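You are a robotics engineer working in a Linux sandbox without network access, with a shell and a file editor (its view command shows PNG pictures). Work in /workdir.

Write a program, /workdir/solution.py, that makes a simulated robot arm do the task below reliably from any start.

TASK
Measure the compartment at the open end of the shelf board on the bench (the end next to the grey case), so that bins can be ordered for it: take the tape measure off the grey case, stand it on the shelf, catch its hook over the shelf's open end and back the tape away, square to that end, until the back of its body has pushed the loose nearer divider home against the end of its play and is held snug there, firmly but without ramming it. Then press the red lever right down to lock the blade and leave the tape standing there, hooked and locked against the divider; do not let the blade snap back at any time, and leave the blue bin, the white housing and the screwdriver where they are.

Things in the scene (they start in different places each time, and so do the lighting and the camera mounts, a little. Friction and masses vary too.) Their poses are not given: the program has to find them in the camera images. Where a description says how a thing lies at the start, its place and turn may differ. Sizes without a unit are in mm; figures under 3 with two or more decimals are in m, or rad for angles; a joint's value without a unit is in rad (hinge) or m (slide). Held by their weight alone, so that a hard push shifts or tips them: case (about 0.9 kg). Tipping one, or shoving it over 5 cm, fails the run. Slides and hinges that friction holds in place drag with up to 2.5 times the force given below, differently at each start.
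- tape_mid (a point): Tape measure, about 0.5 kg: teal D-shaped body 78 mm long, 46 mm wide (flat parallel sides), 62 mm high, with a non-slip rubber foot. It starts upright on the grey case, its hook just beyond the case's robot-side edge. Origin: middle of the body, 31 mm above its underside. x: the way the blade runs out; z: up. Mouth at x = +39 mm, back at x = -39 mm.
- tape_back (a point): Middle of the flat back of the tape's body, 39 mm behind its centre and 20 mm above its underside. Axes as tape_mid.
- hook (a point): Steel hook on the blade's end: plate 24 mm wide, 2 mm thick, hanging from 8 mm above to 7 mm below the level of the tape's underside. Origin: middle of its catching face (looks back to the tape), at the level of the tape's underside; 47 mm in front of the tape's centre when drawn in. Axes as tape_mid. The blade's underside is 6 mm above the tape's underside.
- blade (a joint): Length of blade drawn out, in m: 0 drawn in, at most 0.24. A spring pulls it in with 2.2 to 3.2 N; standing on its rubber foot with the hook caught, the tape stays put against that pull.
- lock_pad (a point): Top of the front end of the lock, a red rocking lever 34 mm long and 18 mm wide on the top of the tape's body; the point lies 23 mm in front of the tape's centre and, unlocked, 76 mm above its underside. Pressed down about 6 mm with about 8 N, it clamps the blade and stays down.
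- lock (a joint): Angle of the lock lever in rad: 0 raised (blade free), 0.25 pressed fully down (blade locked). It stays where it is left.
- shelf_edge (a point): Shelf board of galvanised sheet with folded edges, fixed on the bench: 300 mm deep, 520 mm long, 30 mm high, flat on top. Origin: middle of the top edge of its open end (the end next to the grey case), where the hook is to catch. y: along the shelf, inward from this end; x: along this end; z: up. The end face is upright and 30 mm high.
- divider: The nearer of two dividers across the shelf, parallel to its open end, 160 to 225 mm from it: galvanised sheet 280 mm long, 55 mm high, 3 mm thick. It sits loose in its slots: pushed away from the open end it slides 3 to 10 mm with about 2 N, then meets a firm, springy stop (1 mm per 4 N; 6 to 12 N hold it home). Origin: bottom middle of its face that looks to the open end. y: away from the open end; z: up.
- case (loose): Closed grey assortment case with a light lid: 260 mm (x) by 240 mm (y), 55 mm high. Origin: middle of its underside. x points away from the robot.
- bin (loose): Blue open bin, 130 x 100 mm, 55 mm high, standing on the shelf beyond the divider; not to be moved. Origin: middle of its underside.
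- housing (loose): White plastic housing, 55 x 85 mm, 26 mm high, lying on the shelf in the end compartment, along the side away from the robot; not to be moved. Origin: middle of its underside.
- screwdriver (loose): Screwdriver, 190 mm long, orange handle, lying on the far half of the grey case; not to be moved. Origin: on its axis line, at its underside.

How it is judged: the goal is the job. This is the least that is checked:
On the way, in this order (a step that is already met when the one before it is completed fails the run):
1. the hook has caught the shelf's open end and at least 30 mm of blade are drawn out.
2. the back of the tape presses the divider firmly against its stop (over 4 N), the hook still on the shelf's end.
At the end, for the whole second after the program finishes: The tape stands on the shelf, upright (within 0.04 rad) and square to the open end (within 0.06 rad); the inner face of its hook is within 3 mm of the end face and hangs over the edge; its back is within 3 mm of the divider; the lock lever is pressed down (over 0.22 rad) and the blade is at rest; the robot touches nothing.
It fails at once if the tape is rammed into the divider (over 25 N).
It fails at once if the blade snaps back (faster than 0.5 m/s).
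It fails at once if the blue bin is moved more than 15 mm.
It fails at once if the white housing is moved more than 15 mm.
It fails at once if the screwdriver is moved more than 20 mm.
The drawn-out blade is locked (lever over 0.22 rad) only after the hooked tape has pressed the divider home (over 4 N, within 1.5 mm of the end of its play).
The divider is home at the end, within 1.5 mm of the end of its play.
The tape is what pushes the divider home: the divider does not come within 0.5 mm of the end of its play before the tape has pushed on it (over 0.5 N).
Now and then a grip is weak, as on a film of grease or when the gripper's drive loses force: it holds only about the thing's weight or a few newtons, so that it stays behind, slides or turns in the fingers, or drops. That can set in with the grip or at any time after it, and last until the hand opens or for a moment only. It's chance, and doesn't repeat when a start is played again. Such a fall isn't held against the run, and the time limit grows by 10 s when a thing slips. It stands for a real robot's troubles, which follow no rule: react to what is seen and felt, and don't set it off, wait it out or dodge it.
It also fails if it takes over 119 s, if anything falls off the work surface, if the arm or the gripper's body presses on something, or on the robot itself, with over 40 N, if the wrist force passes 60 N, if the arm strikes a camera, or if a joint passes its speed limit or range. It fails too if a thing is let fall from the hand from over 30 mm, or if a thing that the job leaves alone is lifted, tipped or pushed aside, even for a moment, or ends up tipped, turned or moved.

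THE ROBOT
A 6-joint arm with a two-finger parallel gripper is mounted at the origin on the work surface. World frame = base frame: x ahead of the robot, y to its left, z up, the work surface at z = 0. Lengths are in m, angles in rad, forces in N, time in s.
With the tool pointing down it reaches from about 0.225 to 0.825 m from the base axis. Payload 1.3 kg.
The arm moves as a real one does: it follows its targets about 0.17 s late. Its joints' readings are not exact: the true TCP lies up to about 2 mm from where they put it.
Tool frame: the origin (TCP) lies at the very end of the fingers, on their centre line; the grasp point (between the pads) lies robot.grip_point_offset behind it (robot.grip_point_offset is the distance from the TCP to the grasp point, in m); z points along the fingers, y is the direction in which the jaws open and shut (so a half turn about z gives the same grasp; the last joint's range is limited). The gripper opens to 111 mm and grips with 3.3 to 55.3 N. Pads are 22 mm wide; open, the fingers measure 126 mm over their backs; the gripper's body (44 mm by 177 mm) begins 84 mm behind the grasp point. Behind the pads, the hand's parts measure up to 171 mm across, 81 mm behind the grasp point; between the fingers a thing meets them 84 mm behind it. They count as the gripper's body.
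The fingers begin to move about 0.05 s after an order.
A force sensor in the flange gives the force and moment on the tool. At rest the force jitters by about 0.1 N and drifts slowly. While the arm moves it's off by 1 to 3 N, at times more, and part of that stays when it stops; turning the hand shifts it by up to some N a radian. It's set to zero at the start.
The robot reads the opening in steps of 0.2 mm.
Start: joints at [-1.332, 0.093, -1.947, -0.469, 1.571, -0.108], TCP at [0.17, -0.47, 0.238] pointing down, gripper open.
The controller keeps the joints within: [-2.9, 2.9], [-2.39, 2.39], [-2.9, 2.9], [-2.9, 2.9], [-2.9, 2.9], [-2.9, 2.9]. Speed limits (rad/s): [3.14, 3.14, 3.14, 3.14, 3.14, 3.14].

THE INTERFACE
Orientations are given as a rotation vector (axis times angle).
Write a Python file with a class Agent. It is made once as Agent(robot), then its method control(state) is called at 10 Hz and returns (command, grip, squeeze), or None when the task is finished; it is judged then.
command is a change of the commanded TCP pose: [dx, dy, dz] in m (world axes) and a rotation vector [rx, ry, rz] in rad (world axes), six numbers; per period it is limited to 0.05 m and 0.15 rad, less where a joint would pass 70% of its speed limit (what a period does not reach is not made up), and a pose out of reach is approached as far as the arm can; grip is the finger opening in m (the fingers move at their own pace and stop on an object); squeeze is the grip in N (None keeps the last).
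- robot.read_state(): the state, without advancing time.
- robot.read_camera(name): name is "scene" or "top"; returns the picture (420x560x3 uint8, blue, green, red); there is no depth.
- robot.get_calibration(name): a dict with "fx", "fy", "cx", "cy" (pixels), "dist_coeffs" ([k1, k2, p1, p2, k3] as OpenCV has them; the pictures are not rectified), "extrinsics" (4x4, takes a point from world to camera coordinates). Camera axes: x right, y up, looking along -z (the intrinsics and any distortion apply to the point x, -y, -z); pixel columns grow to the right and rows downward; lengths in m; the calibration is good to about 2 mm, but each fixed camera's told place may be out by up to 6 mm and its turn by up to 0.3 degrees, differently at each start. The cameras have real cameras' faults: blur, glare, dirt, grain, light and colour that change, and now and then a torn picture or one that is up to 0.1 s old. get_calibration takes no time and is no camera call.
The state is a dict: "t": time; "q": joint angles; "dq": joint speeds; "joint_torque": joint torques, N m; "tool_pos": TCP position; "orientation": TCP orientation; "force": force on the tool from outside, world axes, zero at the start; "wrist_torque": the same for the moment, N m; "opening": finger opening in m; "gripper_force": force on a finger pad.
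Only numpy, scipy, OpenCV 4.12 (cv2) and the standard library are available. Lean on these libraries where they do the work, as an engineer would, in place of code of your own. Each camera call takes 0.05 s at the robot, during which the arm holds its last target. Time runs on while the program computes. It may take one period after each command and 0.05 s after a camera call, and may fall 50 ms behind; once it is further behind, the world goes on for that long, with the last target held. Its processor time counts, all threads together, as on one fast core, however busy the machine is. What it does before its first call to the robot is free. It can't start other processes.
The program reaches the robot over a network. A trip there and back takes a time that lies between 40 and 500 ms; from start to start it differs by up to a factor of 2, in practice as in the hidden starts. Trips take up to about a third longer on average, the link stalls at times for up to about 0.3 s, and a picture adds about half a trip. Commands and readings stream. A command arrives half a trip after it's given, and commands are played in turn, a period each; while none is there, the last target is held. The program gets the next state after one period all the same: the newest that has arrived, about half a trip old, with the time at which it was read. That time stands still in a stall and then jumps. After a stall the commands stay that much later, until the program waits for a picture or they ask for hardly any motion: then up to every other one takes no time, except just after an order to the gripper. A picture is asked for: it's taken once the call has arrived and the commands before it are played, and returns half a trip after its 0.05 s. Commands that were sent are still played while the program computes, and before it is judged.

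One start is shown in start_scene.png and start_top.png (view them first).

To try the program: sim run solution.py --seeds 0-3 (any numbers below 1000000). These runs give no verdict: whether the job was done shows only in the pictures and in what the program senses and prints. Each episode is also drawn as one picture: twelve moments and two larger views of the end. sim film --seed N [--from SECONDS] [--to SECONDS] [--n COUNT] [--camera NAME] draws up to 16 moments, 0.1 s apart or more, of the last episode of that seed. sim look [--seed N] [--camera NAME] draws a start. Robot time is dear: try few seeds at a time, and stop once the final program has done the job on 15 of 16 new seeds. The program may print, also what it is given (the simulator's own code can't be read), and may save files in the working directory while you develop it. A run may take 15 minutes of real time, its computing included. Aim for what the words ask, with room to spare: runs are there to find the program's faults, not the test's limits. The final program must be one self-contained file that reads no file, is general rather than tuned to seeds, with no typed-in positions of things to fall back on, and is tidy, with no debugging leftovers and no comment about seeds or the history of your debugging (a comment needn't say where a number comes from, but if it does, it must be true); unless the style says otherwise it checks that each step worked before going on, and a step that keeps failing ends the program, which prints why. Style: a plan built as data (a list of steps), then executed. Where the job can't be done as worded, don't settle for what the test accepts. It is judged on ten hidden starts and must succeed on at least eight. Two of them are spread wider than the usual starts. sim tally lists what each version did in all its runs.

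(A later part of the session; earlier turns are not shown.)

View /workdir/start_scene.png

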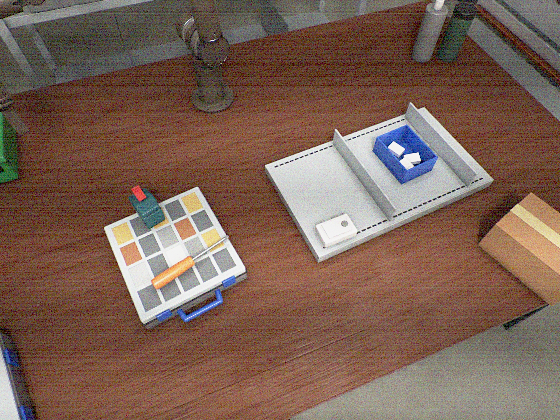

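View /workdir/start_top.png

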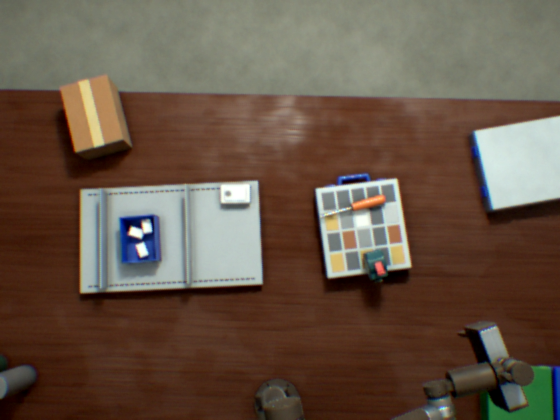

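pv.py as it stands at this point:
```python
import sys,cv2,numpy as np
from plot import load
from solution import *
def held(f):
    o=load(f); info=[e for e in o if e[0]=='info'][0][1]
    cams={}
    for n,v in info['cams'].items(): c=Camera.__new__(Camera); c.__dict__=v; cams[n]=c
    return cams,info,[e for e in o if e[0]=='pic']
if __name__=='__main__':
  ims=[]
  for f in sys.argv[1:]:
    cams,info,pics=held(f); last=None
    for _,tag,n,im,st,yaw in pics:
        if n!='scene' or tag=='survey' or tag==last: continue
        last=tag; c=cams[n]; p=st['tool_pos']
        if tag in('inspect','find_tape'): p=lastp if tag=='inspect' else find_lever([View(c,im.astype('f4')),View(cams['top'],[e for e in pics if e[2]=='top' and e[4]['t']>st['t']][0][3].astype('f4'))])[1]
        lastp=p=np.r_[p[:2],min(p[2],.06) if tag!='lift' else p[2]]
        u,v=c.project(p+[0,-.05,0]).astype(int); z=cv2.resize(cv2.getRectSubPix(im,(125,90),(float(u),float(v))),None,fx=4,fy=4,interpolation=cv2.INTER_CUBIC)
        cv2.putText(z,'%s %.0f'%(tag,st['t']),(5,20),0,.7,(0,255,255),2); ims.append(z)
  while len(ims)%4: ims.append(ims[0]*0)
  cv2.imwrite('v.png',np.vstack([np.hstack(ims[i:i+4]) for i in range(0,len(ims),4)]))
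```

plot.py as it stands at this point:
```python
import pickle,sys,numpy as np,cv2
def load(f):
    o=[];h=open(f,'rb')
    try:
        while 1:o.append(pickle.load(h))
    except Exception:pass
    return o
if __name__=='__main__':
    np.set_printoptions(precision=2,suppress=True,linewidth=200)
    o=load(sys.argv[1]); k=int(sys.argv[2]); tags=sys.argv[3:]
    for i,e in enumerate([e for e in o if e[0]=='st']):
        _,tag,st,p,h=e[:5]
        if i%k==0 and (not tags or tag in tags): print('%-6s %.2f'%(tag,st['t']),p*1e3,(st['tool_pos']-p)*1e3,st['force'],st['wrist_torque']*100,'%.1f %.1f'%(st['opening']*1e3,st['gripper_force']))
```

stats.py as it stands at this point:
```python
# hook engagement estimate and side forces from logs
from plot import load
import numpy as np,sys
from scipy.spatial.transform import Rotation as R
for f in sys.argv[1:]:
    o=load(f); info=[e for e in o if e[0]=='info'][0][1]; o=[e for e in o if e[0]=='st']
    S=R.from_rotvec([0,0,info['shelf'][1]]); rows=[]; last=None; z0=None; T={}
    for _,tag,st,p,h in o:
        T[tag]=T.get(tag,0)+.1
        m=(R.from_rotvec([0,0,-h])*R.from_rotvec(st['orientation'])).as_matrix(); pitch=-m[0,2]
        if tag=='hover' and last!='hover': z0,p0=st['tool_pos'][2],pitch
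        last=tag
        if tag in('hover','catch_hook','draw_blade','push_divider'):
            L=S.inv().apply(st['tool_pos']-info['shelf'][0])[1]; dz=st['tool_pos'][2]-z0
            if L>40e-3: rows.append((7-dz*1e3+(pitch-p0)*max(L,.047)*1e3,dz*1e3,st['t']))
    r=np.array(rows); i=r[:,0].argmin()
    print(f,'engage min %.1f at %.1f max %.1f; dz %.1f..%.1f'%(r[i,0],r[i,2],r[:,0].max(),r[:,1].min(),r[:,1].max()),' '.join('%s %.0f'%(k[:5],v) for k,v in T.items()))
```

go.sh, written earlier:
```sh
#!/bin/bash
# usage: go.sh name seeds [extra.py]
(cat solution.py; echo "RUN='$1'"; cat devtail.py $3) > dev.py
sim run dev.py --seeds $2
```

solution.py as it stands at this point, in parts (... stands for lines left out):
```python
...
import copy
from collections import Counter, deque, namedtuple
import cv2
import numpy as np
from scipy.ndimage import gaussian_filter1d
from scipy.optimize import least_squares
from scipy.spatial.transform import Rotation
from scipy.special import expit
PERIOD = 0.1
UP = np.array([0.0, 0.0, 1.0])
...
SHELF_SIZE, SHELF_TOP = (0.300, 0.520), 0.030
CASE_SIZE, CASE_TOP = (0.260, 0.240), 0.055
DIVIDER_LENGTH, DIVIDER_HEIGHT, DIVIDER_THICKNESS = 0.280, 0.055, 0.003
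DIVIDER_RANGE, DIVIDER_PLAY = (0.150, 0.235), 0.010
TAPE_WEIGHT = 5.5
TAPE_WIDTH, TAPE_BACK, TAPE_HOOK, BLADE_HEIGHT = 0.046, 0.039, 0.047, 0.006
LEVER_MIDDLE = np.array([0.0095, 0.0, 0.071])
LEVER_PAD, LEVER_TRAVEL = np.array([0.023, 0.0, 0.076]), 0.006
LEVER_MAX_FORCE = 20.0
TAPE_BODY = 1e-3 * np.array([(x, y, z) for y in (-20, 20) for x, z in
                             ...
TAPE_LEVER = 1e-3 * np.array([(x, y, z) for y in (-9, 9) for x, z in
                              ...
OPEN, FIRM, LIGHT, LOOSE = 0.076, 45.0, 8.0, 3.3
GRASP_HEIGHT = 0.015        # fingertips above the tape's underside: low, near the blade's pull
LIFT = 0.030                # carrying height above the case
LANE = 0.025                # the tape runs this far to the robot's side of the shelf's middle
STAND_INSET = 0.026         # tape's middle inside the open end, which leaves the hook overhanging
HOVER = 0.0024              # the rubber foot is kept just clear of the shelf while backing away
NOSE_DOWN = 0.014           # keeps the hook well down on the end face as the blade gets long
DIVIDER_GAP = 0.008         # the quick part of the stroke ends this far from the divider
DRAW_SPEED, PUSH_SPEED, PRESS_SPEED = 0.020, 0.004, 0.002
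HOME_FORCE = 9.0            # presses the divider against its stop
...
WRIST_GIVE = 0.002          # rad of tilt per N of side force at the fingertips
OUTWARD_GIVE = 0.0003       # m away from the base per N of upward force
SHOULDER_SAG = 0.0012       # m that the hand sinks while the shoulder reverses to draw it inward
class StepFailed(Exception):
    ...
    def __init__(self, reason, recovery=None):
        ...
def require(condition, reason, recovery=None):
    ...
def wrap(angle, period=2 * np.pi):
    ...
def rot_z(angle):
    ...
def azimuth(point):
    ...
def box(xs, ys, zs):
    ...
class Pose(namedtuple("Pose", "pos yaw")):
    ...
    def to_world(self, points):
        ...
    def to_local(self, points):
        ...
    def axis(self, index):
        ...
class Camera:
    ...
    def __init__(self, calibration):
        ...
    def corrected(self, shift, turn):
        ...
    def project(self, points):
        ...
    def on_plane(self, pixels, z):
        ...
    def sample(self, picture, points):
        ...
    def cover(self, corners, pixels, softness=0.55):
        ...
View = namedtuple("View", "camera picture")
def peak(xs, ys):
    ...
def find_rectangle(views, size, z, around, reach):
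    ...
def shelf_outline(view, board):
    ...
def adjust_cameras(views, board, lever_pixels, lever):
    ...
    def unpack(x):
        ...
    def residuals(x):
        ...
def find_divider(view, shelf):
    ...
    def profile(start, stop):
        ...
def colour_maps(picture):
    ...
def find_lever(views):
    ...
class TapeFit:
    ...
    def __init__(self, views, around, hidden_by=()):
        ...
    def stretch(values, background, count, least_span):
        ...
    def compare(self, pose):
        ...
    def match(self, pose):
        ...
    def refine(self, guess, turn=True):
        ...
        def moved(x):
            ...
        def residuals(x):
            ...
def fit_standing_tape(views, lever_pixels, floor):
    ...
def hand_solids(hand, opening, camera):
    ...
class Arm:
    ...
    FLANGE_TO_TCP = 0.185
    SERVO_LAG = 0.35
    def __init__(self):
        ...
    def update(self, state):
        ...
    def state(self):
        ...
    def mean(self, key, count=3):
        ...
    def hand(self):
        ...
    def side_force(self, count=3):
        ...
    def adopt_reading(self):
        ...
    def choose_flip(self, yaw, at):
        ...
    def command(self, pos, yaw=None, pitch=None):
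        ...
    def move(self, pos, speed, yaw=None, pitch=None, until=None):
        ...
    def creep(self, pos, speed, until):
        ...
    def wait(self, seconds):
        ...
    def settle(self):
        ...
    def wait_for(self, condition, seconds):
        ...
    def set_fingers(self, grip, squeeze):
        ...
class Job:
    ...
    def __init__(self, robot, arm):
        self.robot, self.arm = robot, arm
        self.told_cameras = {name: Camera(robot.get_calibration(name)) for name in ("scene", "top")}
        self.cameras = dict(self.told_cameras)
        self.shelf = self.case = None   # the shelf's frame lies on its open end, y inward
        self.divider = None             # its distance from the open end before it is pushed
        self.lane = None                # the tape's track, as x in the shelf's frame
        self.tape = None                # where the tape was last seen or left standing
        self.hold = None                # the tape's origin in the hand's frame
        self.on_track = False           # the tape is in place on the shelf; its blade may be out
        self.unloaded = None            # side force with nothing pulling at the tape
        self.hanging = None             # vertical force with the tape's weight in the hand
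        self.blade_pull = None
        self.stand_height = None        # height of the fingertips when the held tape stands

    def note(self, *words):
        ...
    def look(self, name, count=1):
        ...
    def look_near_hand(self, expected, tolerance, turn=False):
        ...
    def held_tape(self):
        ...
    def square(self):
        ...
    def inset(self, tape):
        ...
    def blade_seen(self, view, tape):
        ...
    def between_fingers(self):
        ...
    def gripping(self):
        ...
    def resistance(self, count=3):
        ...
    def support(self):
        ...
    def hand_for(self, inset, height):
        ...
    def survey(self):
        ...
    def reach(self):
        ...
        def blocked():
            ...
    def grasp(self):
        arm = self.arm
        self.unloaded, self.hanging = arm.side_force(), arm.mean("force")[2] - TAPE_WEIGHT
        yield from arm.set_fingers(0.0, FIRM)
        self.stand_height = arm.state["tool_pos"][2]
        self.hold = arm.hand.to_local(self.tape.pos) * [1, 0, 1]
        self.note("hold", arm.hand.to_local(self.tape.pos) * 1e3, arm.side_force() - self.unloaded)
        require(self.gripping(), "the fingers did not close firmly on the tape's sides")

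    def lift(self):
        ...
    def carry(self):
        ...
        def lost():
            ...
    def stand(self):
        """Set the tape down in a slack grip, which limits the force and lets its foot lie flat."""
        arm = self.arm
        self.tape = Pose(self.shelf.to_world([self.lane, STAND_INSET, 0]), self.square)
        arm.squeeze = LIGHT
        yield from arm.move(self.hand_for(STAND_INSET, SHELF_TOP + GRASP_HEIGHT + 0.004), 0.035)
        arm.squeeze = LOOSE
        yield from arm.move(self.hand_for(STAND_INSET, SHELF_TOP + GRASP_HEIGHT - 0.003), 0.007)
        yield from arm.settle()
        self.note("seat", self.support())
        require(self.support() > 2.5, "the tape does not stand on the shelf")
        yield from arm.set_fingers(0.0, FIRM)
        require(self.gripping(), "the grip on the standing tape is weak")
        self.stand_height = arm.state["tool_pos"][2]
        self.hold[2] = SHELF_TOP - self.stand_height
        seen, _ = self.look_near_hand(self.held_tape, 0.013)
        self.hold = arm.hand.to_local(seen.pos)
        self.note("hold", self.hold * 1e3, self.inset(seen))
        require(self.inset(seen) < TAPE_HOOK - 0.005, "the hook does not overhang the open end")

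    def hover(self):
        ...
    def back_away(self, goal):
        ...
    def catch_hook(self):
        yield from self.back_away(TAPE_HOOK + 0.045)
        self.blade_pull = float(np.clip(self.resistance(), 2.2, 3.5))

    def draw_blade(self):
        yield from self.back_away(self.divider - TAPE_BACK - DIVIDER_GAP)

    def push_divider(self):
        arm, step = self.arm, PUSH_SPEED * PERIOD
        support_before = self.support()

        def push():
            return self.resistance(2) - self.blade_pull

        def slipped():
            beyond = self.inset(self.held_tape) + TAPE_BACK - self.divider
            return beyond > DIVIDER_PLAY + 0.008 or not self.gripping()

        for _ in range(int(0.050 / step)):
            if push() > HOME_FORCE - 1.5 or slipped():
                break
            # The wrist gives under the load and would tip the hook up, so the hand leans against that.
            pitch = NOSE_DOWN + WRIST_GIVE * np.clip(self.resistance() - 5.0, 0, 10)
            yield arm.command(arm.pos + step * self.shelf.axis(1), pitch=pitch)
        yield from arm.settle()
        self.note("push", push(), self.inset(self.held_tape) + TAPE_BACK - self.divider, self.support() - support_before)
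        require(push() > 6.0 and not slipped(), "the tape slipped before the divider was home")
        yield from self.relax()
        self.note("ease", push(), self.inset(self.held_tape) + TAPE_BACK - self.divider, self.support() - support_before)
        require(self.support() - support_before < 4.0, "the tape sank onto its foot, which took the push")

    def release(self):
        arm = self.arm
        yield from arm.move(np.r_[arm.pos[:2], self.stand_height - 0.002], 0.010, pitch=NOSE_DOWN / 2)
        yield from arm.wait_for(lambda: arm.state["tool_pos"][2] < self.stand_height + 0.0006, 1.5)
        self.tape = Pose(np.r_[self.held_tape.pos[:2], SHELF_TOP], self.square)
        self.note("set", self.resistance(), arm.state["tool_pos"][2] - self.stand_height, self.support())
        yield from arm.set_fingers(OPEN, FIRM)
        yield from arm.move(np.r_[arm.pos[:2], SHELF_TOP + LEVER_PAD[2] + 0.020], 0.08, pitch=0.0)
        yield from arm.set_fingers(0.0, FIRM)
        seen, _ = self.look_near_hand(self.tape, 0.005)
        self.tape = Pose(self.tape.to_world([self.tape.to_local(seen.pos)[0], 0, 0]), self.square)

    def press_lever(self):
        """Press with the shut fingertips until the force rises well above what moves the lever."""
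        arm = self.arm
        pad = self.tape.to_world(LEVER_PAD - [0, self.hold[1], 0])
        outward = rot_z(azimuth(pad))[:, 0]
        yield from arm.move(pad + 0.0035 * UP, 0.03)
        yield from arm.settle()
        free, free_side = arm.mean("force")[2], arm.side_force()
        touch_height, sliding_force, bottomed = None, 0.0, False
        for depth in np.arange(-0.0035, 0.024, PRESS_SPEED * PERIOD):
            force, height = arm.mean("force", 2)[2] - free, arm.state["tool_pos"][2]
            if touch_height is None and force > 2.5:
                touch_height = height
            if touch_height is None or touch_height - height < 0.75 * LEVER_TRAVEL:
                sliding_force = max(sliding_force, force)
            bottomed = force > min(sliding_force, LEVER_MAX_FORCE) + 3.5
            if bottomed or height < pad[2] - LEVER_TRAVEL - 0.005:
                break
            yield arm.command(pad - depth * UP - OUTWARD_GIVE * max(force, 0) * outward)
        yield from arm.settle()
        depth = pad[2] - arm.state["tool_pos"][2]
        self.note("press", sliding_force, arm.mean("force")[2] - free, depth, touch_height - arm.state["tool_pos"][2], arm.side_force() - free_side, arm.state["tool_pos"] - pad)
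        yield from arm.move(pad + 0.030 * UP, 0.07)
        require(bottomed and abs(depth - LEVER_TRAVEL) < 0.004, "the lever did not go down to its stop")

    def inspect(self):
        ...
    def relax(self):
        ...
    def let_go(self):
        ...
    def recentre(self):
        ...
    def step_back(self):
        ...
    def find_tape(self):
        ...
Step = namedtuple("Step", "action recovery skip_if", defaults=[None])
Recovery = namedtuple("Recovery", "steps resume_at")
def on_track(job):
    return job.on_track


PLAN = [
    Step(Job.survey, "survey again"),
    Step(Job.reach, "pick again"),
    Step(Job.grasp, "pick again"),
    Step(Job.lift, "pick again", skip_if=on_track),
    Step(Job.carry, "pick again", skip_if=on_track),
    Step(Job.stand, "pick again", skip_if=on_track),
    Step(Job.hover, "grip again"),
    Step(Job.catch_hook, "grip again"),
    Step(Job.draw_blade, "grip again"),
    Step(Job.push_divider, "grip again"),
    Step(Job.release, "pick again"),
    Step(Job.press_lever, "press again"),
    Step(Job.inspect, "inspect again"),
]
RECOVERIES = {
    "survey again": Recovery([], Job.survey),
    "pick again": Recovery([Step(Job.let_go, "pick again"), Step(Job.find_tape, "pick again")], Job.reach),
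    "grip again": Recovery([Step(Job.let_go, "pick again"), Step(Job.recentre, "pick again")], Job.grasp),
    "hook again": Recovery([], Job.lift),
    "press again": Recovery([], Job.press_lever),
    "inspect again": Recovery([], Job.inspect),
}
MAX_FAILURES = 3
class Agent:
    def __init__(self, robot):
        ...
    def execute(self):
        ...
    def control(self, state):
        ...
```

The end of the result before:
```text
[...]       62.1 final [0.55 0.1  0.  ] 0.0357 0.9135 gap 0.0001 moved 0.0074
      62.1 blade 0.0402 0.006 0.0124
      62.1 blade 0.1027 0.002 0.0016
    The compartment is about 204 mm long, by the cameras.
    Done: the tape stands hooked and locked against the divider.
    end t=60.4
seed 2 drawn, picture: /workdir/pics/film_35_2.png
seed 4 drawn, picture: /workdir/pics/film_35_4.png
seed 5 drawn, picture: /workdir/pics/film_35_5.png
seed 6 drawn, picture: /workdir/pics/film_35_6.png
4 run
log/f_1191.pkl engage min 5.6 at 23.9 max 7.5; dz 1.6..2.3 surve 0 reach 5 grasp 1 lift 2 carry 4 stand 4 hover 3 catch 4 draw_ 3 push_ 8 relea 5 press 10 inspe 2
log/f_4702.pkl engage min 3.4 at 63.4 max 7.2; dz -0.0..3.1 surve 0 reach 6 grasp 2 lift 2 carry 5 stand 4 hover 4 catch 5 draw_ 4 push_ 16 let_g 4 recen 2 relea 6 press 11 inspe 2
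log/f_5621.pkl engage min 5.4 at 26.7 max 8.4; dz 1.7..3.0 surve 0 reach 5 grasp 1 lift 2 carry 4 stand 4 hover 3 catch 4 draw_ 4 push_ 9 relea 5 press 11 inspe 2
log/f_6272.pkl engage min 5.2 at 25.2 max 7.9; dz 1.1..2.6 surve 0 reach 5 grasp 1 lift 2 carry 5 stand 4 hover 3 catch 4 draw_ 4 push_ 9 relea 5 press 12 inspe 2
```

```bash
cd /workdir; cat > fin.py <<'E'
from pv import *
ims=[]
for f in sys.argv[1:]:
    o=load(f); info=[e for e in o if e[0]=='info'][-1][1]; c=Camera.__new__(Camera); c.__dict__=info['cams']['scene']
    P=[e[3] for e in o if e[0]=='pic' and e[1]=='inspect' and e[2]=='scene']
    if not P: continue
    im=np.mean(P,0).astype('f4'); S=Pose(*info['shelf']); x0=S.to_local(info['tape'][0])[0]
    xs=np.arange(-.05,.05,.0005)+x0; ys=np.arange(-.02,.26,.0005)
    G=S.to_world(np.stack(np.broadcast_arrays(xs[:,None],ys[None,:],.006),-1)); r=c.sample(im,G)
    yel=r[...,1]-r[...,0]; cs=[]; yy=np.arange(.02,info['div']-.09,.01)
    for y in yy:
        j=int((y+.02)/.0005); p=gaussian_filter1d(yel[:,j-8:j+8].mean(1),2); p=np.clip(p-np.median(p),0,None); p=np.clip(p/p.max()-.3,0,.3)[50:150]; cs.append((p@xs[50:150])/p.sum())
    a=np.polyfit(yy,cs,1)[0]; print(f,'blade angle %.3f'%a)
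    r=r.astype('u1'); r[100,::8]=(0,0,255); r[::8,40]=(0,0,255); cv2.putText(r,f[4:]+' %.3f'%a,(5,15),0,.5,(255,0,0),1); ims.append(r)
while len(ims)%3: ims.append(ims[0]*0)
cv2.imwrite('v.png',np.vstack([np.hstack(ims[i:i+3]) for i in range(0,len(ims),3)]))
E
python3 fin.py log/[def]_*.pkl
cat > t7.py <<'E'
from plot import load
import sys,numpy as np
np.set_printoptions(precision=1,suppress=True,linewidth=250)
for f in sys.argv[1:]:
    o=load(f); yaw=[e for e in o if e[0]=='info'][0][1]['shelf'][1]; u=np.array([-np.sin(yaw),np.cos(yaw),0])
    o=[e for e in o if e[0]=='st']; I=[i for i,e in enumerate(o) if e[1]=='push_divider']
    if not I: continue
    I=[i for k,i in enumerate(I) if i-I[0]==k]
    Fz=np.convolve([e[2]['force'][2] for e in o],np.ones(3)/3)[:len(o)]; R=-np.array([np.cross([0,0,1],e[2]['wrist_torque'])@u/.185 for e in o])
    s=Fz[I]-Fz[I[0]]; p=R[I]-R[I[0]]
    print(f,'max s-.5p %.1f'%(s-.5*np.maximum(p,0)).max()); print(' p',p[::4]); print(' s',s[::4])
E
python3 t7.py log/[bdef]_*.pkl
```

View /workdir/v.png

```text
log/d_9621.pkl blade angle -0.022
log/e_9463.pkl blade angle 0.024
log/f_1191.pkl blade angle 0.014
log/f_4702.pkl blade angle -0.046
log/f_5621.pkl blade angle -0.022
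log/f_6272.pkl blade angle 0.006
log/b_6283.pkl max s-.5p 0.0
 p [ 0.   0.1 -0.2 -0.3 -0.4 -0.5  0.4  1.1  1.5  1.6  1.7  1.8  1.7  2.   2.5  3.   3.4  3.9  4.3  4.9  5.3  5.5  5.5  6.   6.1  6.   6.3  6.2  6.6]
 s [ 0.  -0.1 -0.2 -1.  -0.6 -1.2 -0.9 -1.7 -2.4 -2.2  0.4  0.  -0.6  0.   0.6  0.8  0.4  0.3  0.4 -0.   0.3  0.5  0.7  1.2  1.4  1.4  1.   1.2  1.4]
log/d_9621.pkl max s-.5p 0.5
 p [ 0.  -0.2 -0.4 -0.3 -0.4  0.1  0.9  1.4  1.9  2.6  3.4  4.   4.7  5.5  6.4  7.3  8.   8.1  8.4  8.6  8.8  8.8  8.5  7.8  7.4  6.5]
 s [ 0.   0.2 -0.6 -0.3  0.2  0.2  0.  -0.9 -1.1 -0.4  0.5  0.7  1.1  1.4  1.9  2.1  2.6  2.5  2.6  2.6  2.4  2.3  2.9  2.6  2.2  1.3]
log/e_9463.pkl max s-.5p 1.2
 p [0.  0.6 0.6 0.6 0.6 0.6 1.  2.1 2.4 2.3 2.5 3.1 4.  4.8 5.4 6.2 6.9 7.8 8.2 8.2 8.1 6.2]
 s [ 0.   1.4  1.4  1.5  1.3  1.3  0.8 -0.1 -0.9 -0.7  1.1  0.9  1.3  1.5  2.1  2.4  2.4  2.2  2.7  2.7  2.6  2.3]
log/f_1191.pkl max s-.5p 0.6
 p [ 0.  -0.1 -0.4  0.1  0.1  0.1  0.5  1.5  2.   2.6  2.7  2.8  3.9  4.7  5.4  6.1  6.9  7.8  8.3  8.3  7.3]
 s [ 0.  -0.3 -0.3  0.2  0.4  0.4 -0.1  0.6  0.1 -0.6 -0.5 -0.4  0.4  1.4  2.3  2.8  3.2  3.3  3.6  3.3  3.4]
log/f_4702.pkl max s-.5p 0.5
 p [ 0.  -0.1  0.1 -0.4  0.1  0.1  0.2  0.3  0.6  2.   2.3  2.5  2.5  2.7  2.9  4.1  5.   5.7  6.8  7.8  8.9  9.8  9.9  9.9  9. ]
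 s [ 0.  -0.1 -0.1 -0.6 -0.2 -0.4  0.2  0.2  0.6  1.2  0.7  0.3 -0.2 -0.1 -0.2  0.9  1.6  2.4  2.6  3.3  4.   4.7  4.9  4.7  4.8]
log/f_5621.pkl max s-.5p 0.2
 p [ 0.  -0.  -0.2  0.  -0.2 -0.3  0.7  1.3  1.9  2.4  2.7  2.8  3.4  3.8  4.5  5.1  5.6  6.5  7.2  8.   8.2  8.2  7.5]
 s [ 0.   0.1  0.1 -0.5 -0.6 -0.9 -0.5 -0.8 -1.4 -1.  -0.7 -0.7  0.1  0.3  1.1  1.7  1.6  1.3  1.8  2.4  2.4  2.3  2.6]
log/f_6272.pkl max s-.5p 1.1
 p [ 0.   0.  -0.1  0.2  0.  -0.2 -0.1 -0.2  1.   1.6  2.   2.3  2.6  3.3  4.1  4.6  5.4  6.1  6.9  7.5  7.6  7.6  6.2]
 s [ 0.  -0.1 -0.1  0.5  1.1  0.3  0.4 -0.3 -0.  -0.3 -1.  -1.2 -0.2  0.8  0.9  1.3  2.   2.4  2.7  3.1  3.4  3.2  2.7]
```

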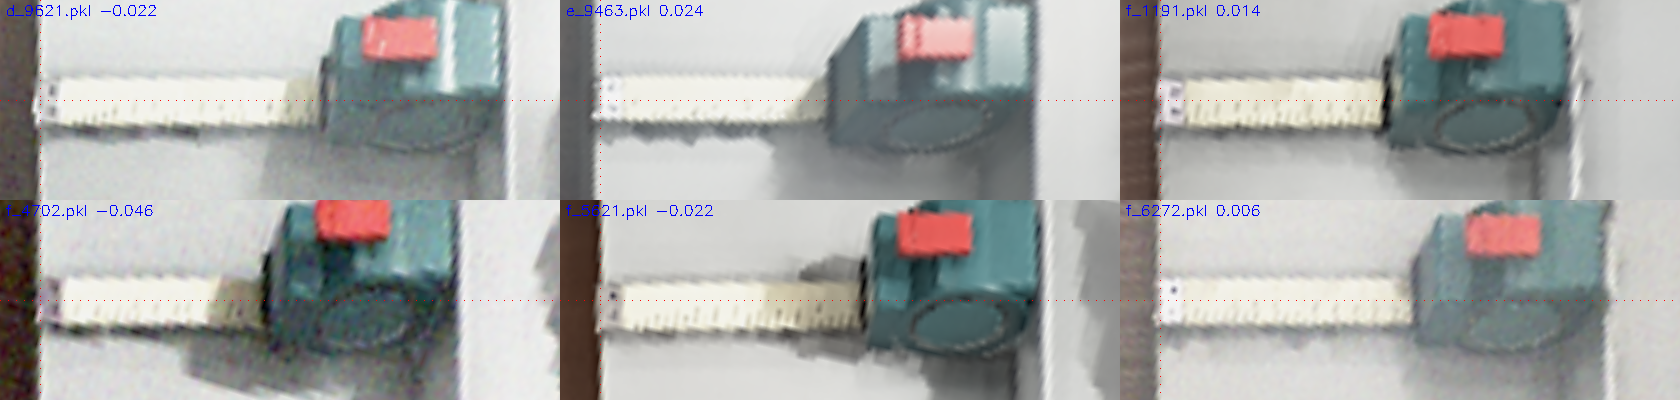

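```bash
cd /workdir; cat > fin.py <<'E'
from pv import *
ims=[]
for f in sys.argv[1:]:
    o=load(f); info=[e for e in o if e[0]=='info'][-1][1]; row=[]
    for n in('scene','top'):
        c=Camera.__new__(Camera); c.__dict__=info['cams'][n]
        P=[e[3] for e in o if e[0]=='pic' and e[1]=='inspect' and e[2]==n]
        if not P: break
        im=np.mean(P,0).astype('f4'); S=Pose(*info['shelf']); x0=S.to_local(info['tape'][0])[0]
        xs=np.arange(-.028,.028,.0002)+x0; ys=np.arange(-.015,.145,.0005)
        G=S.to_world(np.stack(np.broadcast_arrays(xs[:,None],ys[None,:],.006),-1)); r=cv2.blur(c.sample(im,G),(15,1))
        m=np.median(r); r=((r-m)*2+170).clip(0,255).astype('u1')
        r[::25,::6]=(0,0,255); cv2.putText(r,f[4:-4],(5,15),0,.5,(255,0,0),1); row.append(r)
    if row: ims.append(np.hstack(row))
while len(ims)%3: ims.append(ims[0]*0)
cv2.imwrite('v.png',np.vstack([np.hstack(ims[i:i+3]) for i in range(0,len(ims),3)]))
E
python3 fin.py log/[def]_*.pkl
```

View /workdir/v.png

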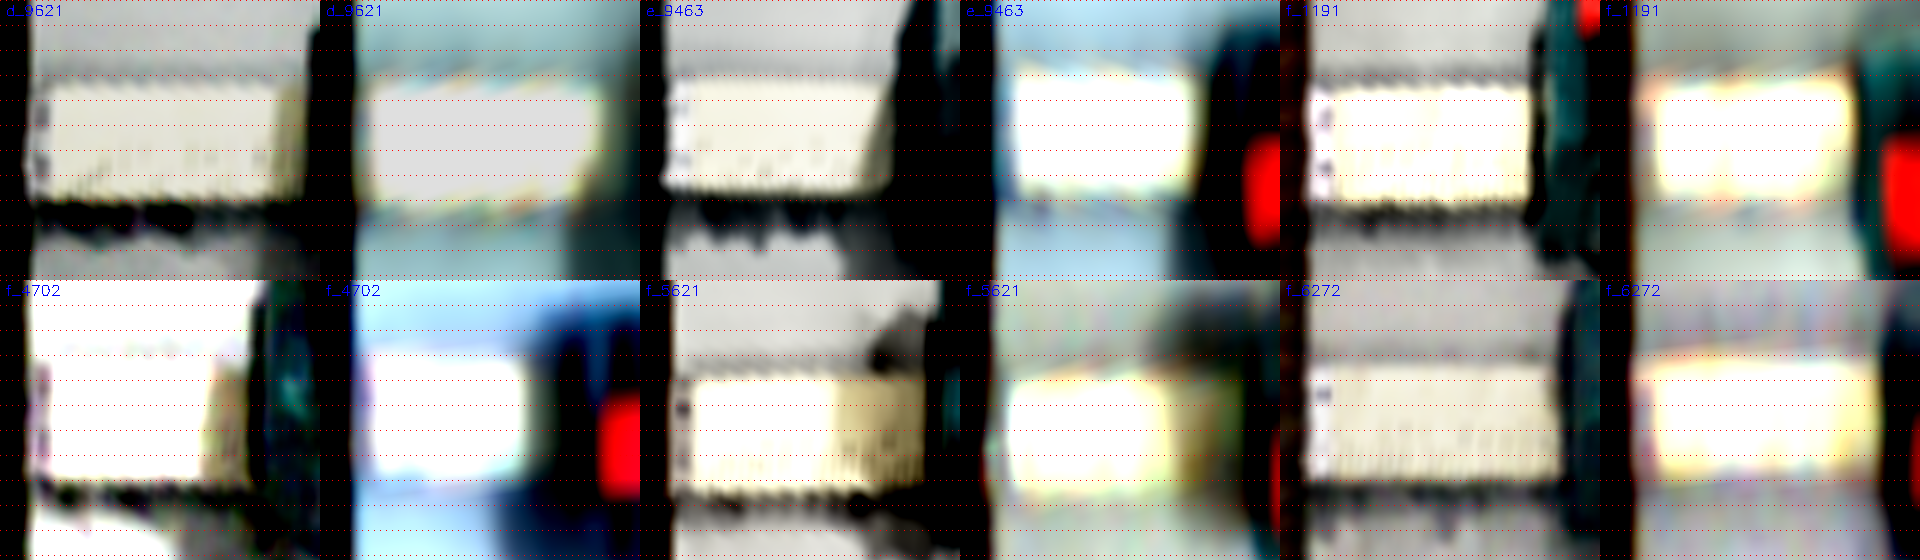

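```bash
cd /workdir; python3 - <<'E'
s=open('solution.py').read()
def rep(a,b):
    global s
    assert a in s,a
    s=s.replace(a,b)
def between(a,b,new):
    global s
    i=s.index(a); j=s.index(b,i); s=s[:i]+new+s[j:]
between("    def push_divider","    def press_lever",'''    def push_divider(self):
        arm, step = self.arm, PUSH_SPEED * PERIOD
        support_before = self.support()

        def push():
            return self.resistance(2) - self.blade_pull

        def check_grip():
            beyond = self.inset(self.held_tape) + TAPE_BACK - self.divider
            require(self.gripping() and beyond < DIVIDER_PLAY + 0.008, "the tape slipped against the divider")
            # Friction on the divider bears a little of the weight; more than that is the foot.
            require(self.support() - support_before < 3.0 + 0.5 * max(push(), 0), "the tape sank onto its foot")

        for _ in range(int(0.050 / step)):
            check_grip()
            if push() > HOME_FORCE - 1.5:
                break
            # The wrist gives under the load and would tip the hook up, so the hand leans against that.
            pitch = NOSE_DOWN + WRIST_GIVE * np.clip(self.resistance() - 5.0, 0, 10)
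            yield arm.command(arm.pos + step * self.shelf.axis(1), pitch=pitch)
        yield from arm.settle()
        self.note("push", push(), self.inset(self.held_tape) + TAPE_BACK - self.divider, self.support() - support_before)
        check_grip()
        require(push() > 6.0, "the divider did not come to a firm stop")

    def release(self):
        """Stand the tape down while it is still held snug, then let go and shut the fingers above it."""
        arm = self.arm
        yield from self.relax()
        self.tape = Pose(np.r_[self.held_tape.pos[:2], SHELF_TOP], self.square)
        yield from arm.move(np.r_[arm.pos[:2], self.stand_height], 0.010, pitch=NOSE_DOWN / 2)
        yield from arm.creep(arm.pos - 0.006 * UP, 0.003, lambda: arm.state["tool_pos"][2] < self.stand_height + 0.0008)
        yield from arm.wait(0.3)
        self.note("set", self.resistance(), arm.state["tool_pos"][2] - self.stand_height, self.support())
        yield from arm.set_fingers(OPEN, FIRM)
        yield from arm.move(np.r_[arm.pos[:2], SHELF_TOP + LEVER_PAD[2] + 0.020], 0.08, pitch=0.0)
        yield from arm.set_fingers(0.0, FIRM)
        seen, _ = self.look_near_hand(self.tape, 0.004)
        self.tape = Pose(self.tape.to_world([self.tape.to_local(seen.pos)[0], 0, 0]), self.square)

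''')
rep("touch_height, sliding_force, bottomed = None, 0.0, False","sliding_force = 0.0 if self.lever_top is None else LEVER_MAX_FORCE")
rep('''        require(bottomed and abs(depth - LEVER_TRAVEL) < 0.004, "the lever did not go down to its stop")''','''        require(bottomed and self.lever_top - height > LEVER_TRAVEL, "the lever did not go down to its stop")''')
rep("        depth = pad[2] - arm.state[\"tool_pos\"][2]\n","        height = arm.state[\"tool_pos\"][2]\n")
rep("free, depth, touch_height","free, pad[2] - height, touch_height")
s=s.replace("touch_height","self.lever_top")
rep("when the held tape stands\n","when the held tape stands\n        self.lever_top = None           # height of the fingertips when they first met the lever\n")
open('solution.py','w').write(s)
E
cat > x2.py <<'E'
# fake slips: (step, ticks into step, duration ticks or None = until the hand opens)
import json
FAULTS=json.load(open('faults.json'))
_ctl=Agent.control
def control(s,st):
    if not hasattr(s,'fl'): s.fl=list(FAULTS[str(int(s.name[-8:-4]))]); s.n=0; s.on=0; s.pt=None; s.spoof=0
    if s.spoof>0 and s.arm.grip==0 and 0.0455<st['opening']<.05: st=dict(st,opening=.0457,gripper_force=45.)
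    s.spoof-=1
    out=_ctl(s,st)
    if out is None: return None
    s.n=s.n+1 if s.tag()==s.pt else 0; s.pt=s.tag()
    if s.fl and s.fl[0][0]==s.tag() and s.n==s.fl[0][1]: s.on=s.fl.pop(0)[2] or 9999; print('  FAULT',s.tag(),'%.1f'%st['t'])
    if out[1]>0: s.on=0
    if s.on>0: s.on-=1; s.spoof=9; return out[0],.0468,out[2]
    return out
Agent.control=control
_rs=_R.__getattr__
def read_state(r):
    st=r.r.read_state()
    return dict(st,opening=.0457,gripper_force=45.) if getattr(r.a,'spoof',0)>0 and 0.0455<st['opening']<.05 else st
_R.read_state=read_state
E
echo '{"1191":[["lift",0,null],["draw_blade",5,null]],"6272":[["carry",20,10]],"5621":[["catch_hook",8,4],["push_divider",30,4]]}' > faults.json
./go.sh g 2,4,6 x2.py > g.txt; cat g.txt | grep -v ' case \| board \| blade '; python3 stats.py log/g_*.pkl
```

```text
seed 2: ran (90.4 s, 0.37 s of it while the program computed)
  peaks (forces smoothed over 0.04 s; joint_speed as a share of its limit): {'wrist_N': 23.79, 'joint_speed': 0.5}
  printed:
    log/g_5621.pkl
      2.9 divider 0.2002 7.0065 Pose(pos=array([ 0.568, -0.128,  0.03 ]), yaw=np.float64(-0.12290784888797339)) 0.2778
      2.9 tape Pose(pos=array([ 0.513, -0.282,  0.055]), yaw=np.float64(3.058260471581055)) 0.943
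      9.3 hold [ -0.753  -2.514 -15.115] [-0.543 -0.388  0.   ]
      11.4 lift -0.862
      11.9 near 2.2647 -4.3655 0.0 0.9447
      16.2 carried -0.4405
      19.5 seat 10.508
      20.6 near -0.75 -0.9927 0.0 0.9629
      20.6 hold [ -1.504  -0.996 -14.528] 0.0276
      23.4 hover 0.006 0.0685 0.2405 0.0031
      FAULT catch_hook 24.2
      27.4 back 7.0098 10.2018 0.0043
      27.9 near 5.1191 3.3586 0.0 0.9684
    27.9 s, catch_hook: the tape's foot drags on the shelf; grip again
      32.2 recentre 0.0023 -0.0027 0.9428
      34.2 hold [ -0.14   -0.574 -12.785] [-0.744  0.089  0.   ]
      36.0 hover 0.0 -0.9354 2.8307 0.0008
      37.8 back -0.9412 2.668 0.0032
      38.3 near 2.1272 0.2462 0.0 0.9504
      42.2 back 0.6739 4.0461 0.0019
      42.8 near -0.1514 -0.1164 0.0 0.9356
      FAULT push_divider 45.8
    46.4 s, push_divider: the tape slipped against the divider; grip again
      50.7 recentre 0.017 -0.0001 0.9624
      53.7 hold [  1.42    0.241 -12.534] [-4.454 -0.038  0.   ]
      59.5 hover 0.002 -0.4158 3.0762 0.0021
      60.3 back -2.5652 1.6138 0.0033
      60.9 near 1.2101 0.7498 0.0 0.945
      61.6 back 0.0348 3.5278 0.0023
      62.1 near 0.3996 0.3877 0.0 0.9496
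      66.4 push 8.5707 0.0106 1.8005
      68.7 set 8.9635 0.0001 4.281
      73.3 near 0.8946 2.0438 0.0 0.9633
      84.1 press 7.2104 12.7443 0.0079 0.0076 [-6.478 -0.185  0.   ] [ 0.001 -0.001 -0.008]
      89.0 final [1.894 2.508 0.   ] 0.036 0.9325 gap 0.0016 moved 0.0092
    The compartment is about 209 mm long, by the cameras.
    Done: the tape stands hooked and locked against the divider.
    end t=86.9
seed 4: ran (86.85 s, 0.41 s of it while the program computed)
  peaks (forces smoothed over 0.04 s; joint_speed as a share of its limit): {'wrist_N': 11.6, 'joint_speed': 0.5}
  printed:
    log/g_1191.pkl
      2.5 divider 0.1827 4.4043 Pose(pos=array([ 0.596, -0.044,  0.03 ]), yaw=np.float64(-0.1294972098561865)) 0.25
      2.5 tape Pose(pos=array([ 0.469, -0.243,  0.055]), yaw=np.float64(3.186560918587922)) 0.9388
      8.8 hold [  0.322  -0.292 -15.069] [ 0.358 -0.459  0.   ]
      FAULT lift 8.8
      10.3 lift 4.2785
    10.3 s, lift: the tape did not come up with the hand; pick again
      17.5 refind [ 0.458 -0.242  0.124] Pose(pos=array([ 0.468, -0.243,  0.055]), yaw=np.float64(3.1541745924317954)) 0.9387
      23.2 hold [ -0.136  -0.335 -15.01 ] [-0.114 -0.039  0.   ]
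      24.9 lift -1.2917
      25.4 near 1.0654 -0.5844 0.0 0.8959
      29.8 carried -1.6017
      33.0 seat 11.2312
      34.2 near -6.1734 -4.9219 0.0 0.933
      34.2 hold [ -6.308  -4.925 -14.615] 0.0307
      37.0 hover 0.006 -0.7394 0.061 0.0031
      40.6 back 0.6107 3.6015 0.0021
      41.2 near 1.1634 -0.1249 0.0 0.9367
      FAULT draw_blade 41.7
      43.3 back 4.8002 0.4359 0.0026
      43.8 near 20.1155 1.285 0.0 0.9592
      45.0 near 20.1088 1.3009 0.0 0.9587
    45.0 s, draw_blade: the tape is not seen where it should be; grip again
      48.5 recentre 0.019 -0.0005 0.9569
      51.5 hold [ -0.583   0.105 -13.065] [ 0.565 -0.071  0.   ]
      52.6 hover 0.0 -0.3536 2.7535 0.0011
      53.3 back -0.8315 2.4619 0.0015
      53.8 near 1.0843 -5.4196 0.0 0.9397
      56.3 back 0.9391 3.5812 0.0021
      56.9 near -0.7385 0.3048 0.0 0.9451
      64.0 push 8.6882 0.0093 4.4003
      66.4 set 8.8178 -0.0 5.6259
      70.9 near 0.5967 0.1783 0.0 0.9572
      80.8 press 3.9571 9.2447 0.008 0.0075 [-2.211 -5.063  0.   ] [-0.001 -0.002 -0.008]
      85.4 final [1.284 0.569 0.   ] 0.0487 0.9271 gap 0.0006 moved 0.0079
    The compartment is about 191 mm long, by the cameras.
    Done: the tape stands hooked and locked against the divider.
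    end t=83.7
seed 6: ran (83.13 s, 0.42 s of it while the program computed)
  peaks (forces smoothed over 0.04 s; joint_speed as a share of its limit): {'wrist_N': 15.08, 'joint_speed': 0.48}
  printed:
    log/g_6272.pkl
      2.7 divider 0.1964 2.6839 Pose(pos=array([ 0.578, -0.06 ,  0.03 ]), yaw=np.float64(-0.03322094935022172)) 0.2528
      2.7 tape Pose(pos=array([ 0.497, -0.482,  0.055]), yaw=np.float64(3.5701859522042314)) 0.9403
      9.2 hold [ -0.08    0.573 -14.623] [-1.974  2.473  0.   ]
      11.1 lift -0.8051
      11.6 near 0.3093 2.1098 0.0 0.8892
      FAULT carry 13.5
    15.9 s, carry: the tape slipped out on the way to the shelf; pick again
      22.3 refind [ 0.518 -0.124  0.072] Pose(pos=array([ 0.527, -0.121, -0.   ]), yaw=np.float64(3.4879935274006284)) 0.916
      28.8 hold [ -1.456  -2.515 -15.049] [ 0.913 -0.492  0.   ]
      31.7 lift -1.226
      32.2 near 4.3373 -4.0694 0.0 0.8836
      35.5 carried -0.7363
      38.7 seat 10.6253
      39.8 near 3.221 -0.6929 0.0 0.8813
      39.8 hold [  1.77   -0.689 -13.972] 0.0208
      42.4 hover 0.006 -0.4558 0.1682 0.0032
      46.6 back -0.8501 3.0263 0.0017
      47.1 near 1.1859 0.4938 0.0 0.8813
      50.9 back 0.55 4.1932 0.0019
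      51.3 near -0.0399 0.0133 0.0 0.9039
      59.0 push 8.5397 0.0088 2.4217
      61.4 set 8.8273 0.0002 4.2159
      65.8 near 0.5587 0.0321 0.0 0.9398
      77.0 press 8.2815 13.8408 0.008 0.0077 [-6.031 -0.675  0.   ] [ 0.    -0.003 -0.008]
      81.6 final [0.734 0.273 0.   ] 0.0498 0.9108 gap 0.0004 moved 0.0074
    The compartment is about 204 mm long, by the cameras.
    Done: the tape stands hooked and locked against the divider.
    end t=79.9
seed 2 drawn, picture: /workdir/pics/film_38_2.png
seed 4 drawn, picture: /workdir/pics/film_38_4.png
seed 6 drawn, picture: /workdir/pics/film_38_6.png
3 run
log/g_1191.pkl engage min 1.4 at 54.4 max 7.3; dz -0.0..7.1 surve 0 reach 10 grasp 2 lift 3 let_g 6 find_ 2 carry 4 stand 4 hover 4 catch 4 draw_ 5 recen 2 push_ 7 relea 6 press 10 inspe 2
log/g_5621.pkl engage min 2.5 at 27.2 max 8.5; dz -0.0..4.3 surve 0 reach 5 grasp 3 lift 2 carry 4 stand 4 hover 10 catch 6 let_g 7 recen 3 draw_ 5 push_ 8 relea 6 press 11 inspe 2
log/g_6272.pkl engage min 5.1 at 43.8 max 8.3; dz 1.2..2.7 surve 0 reach 11 grasp 2 lift 5 carry 8 let_g 1 find_ 4 stand 4 hover 3 catch 4 draw_ 4 push_ 8 relea 6 press 12 inspe 2
```

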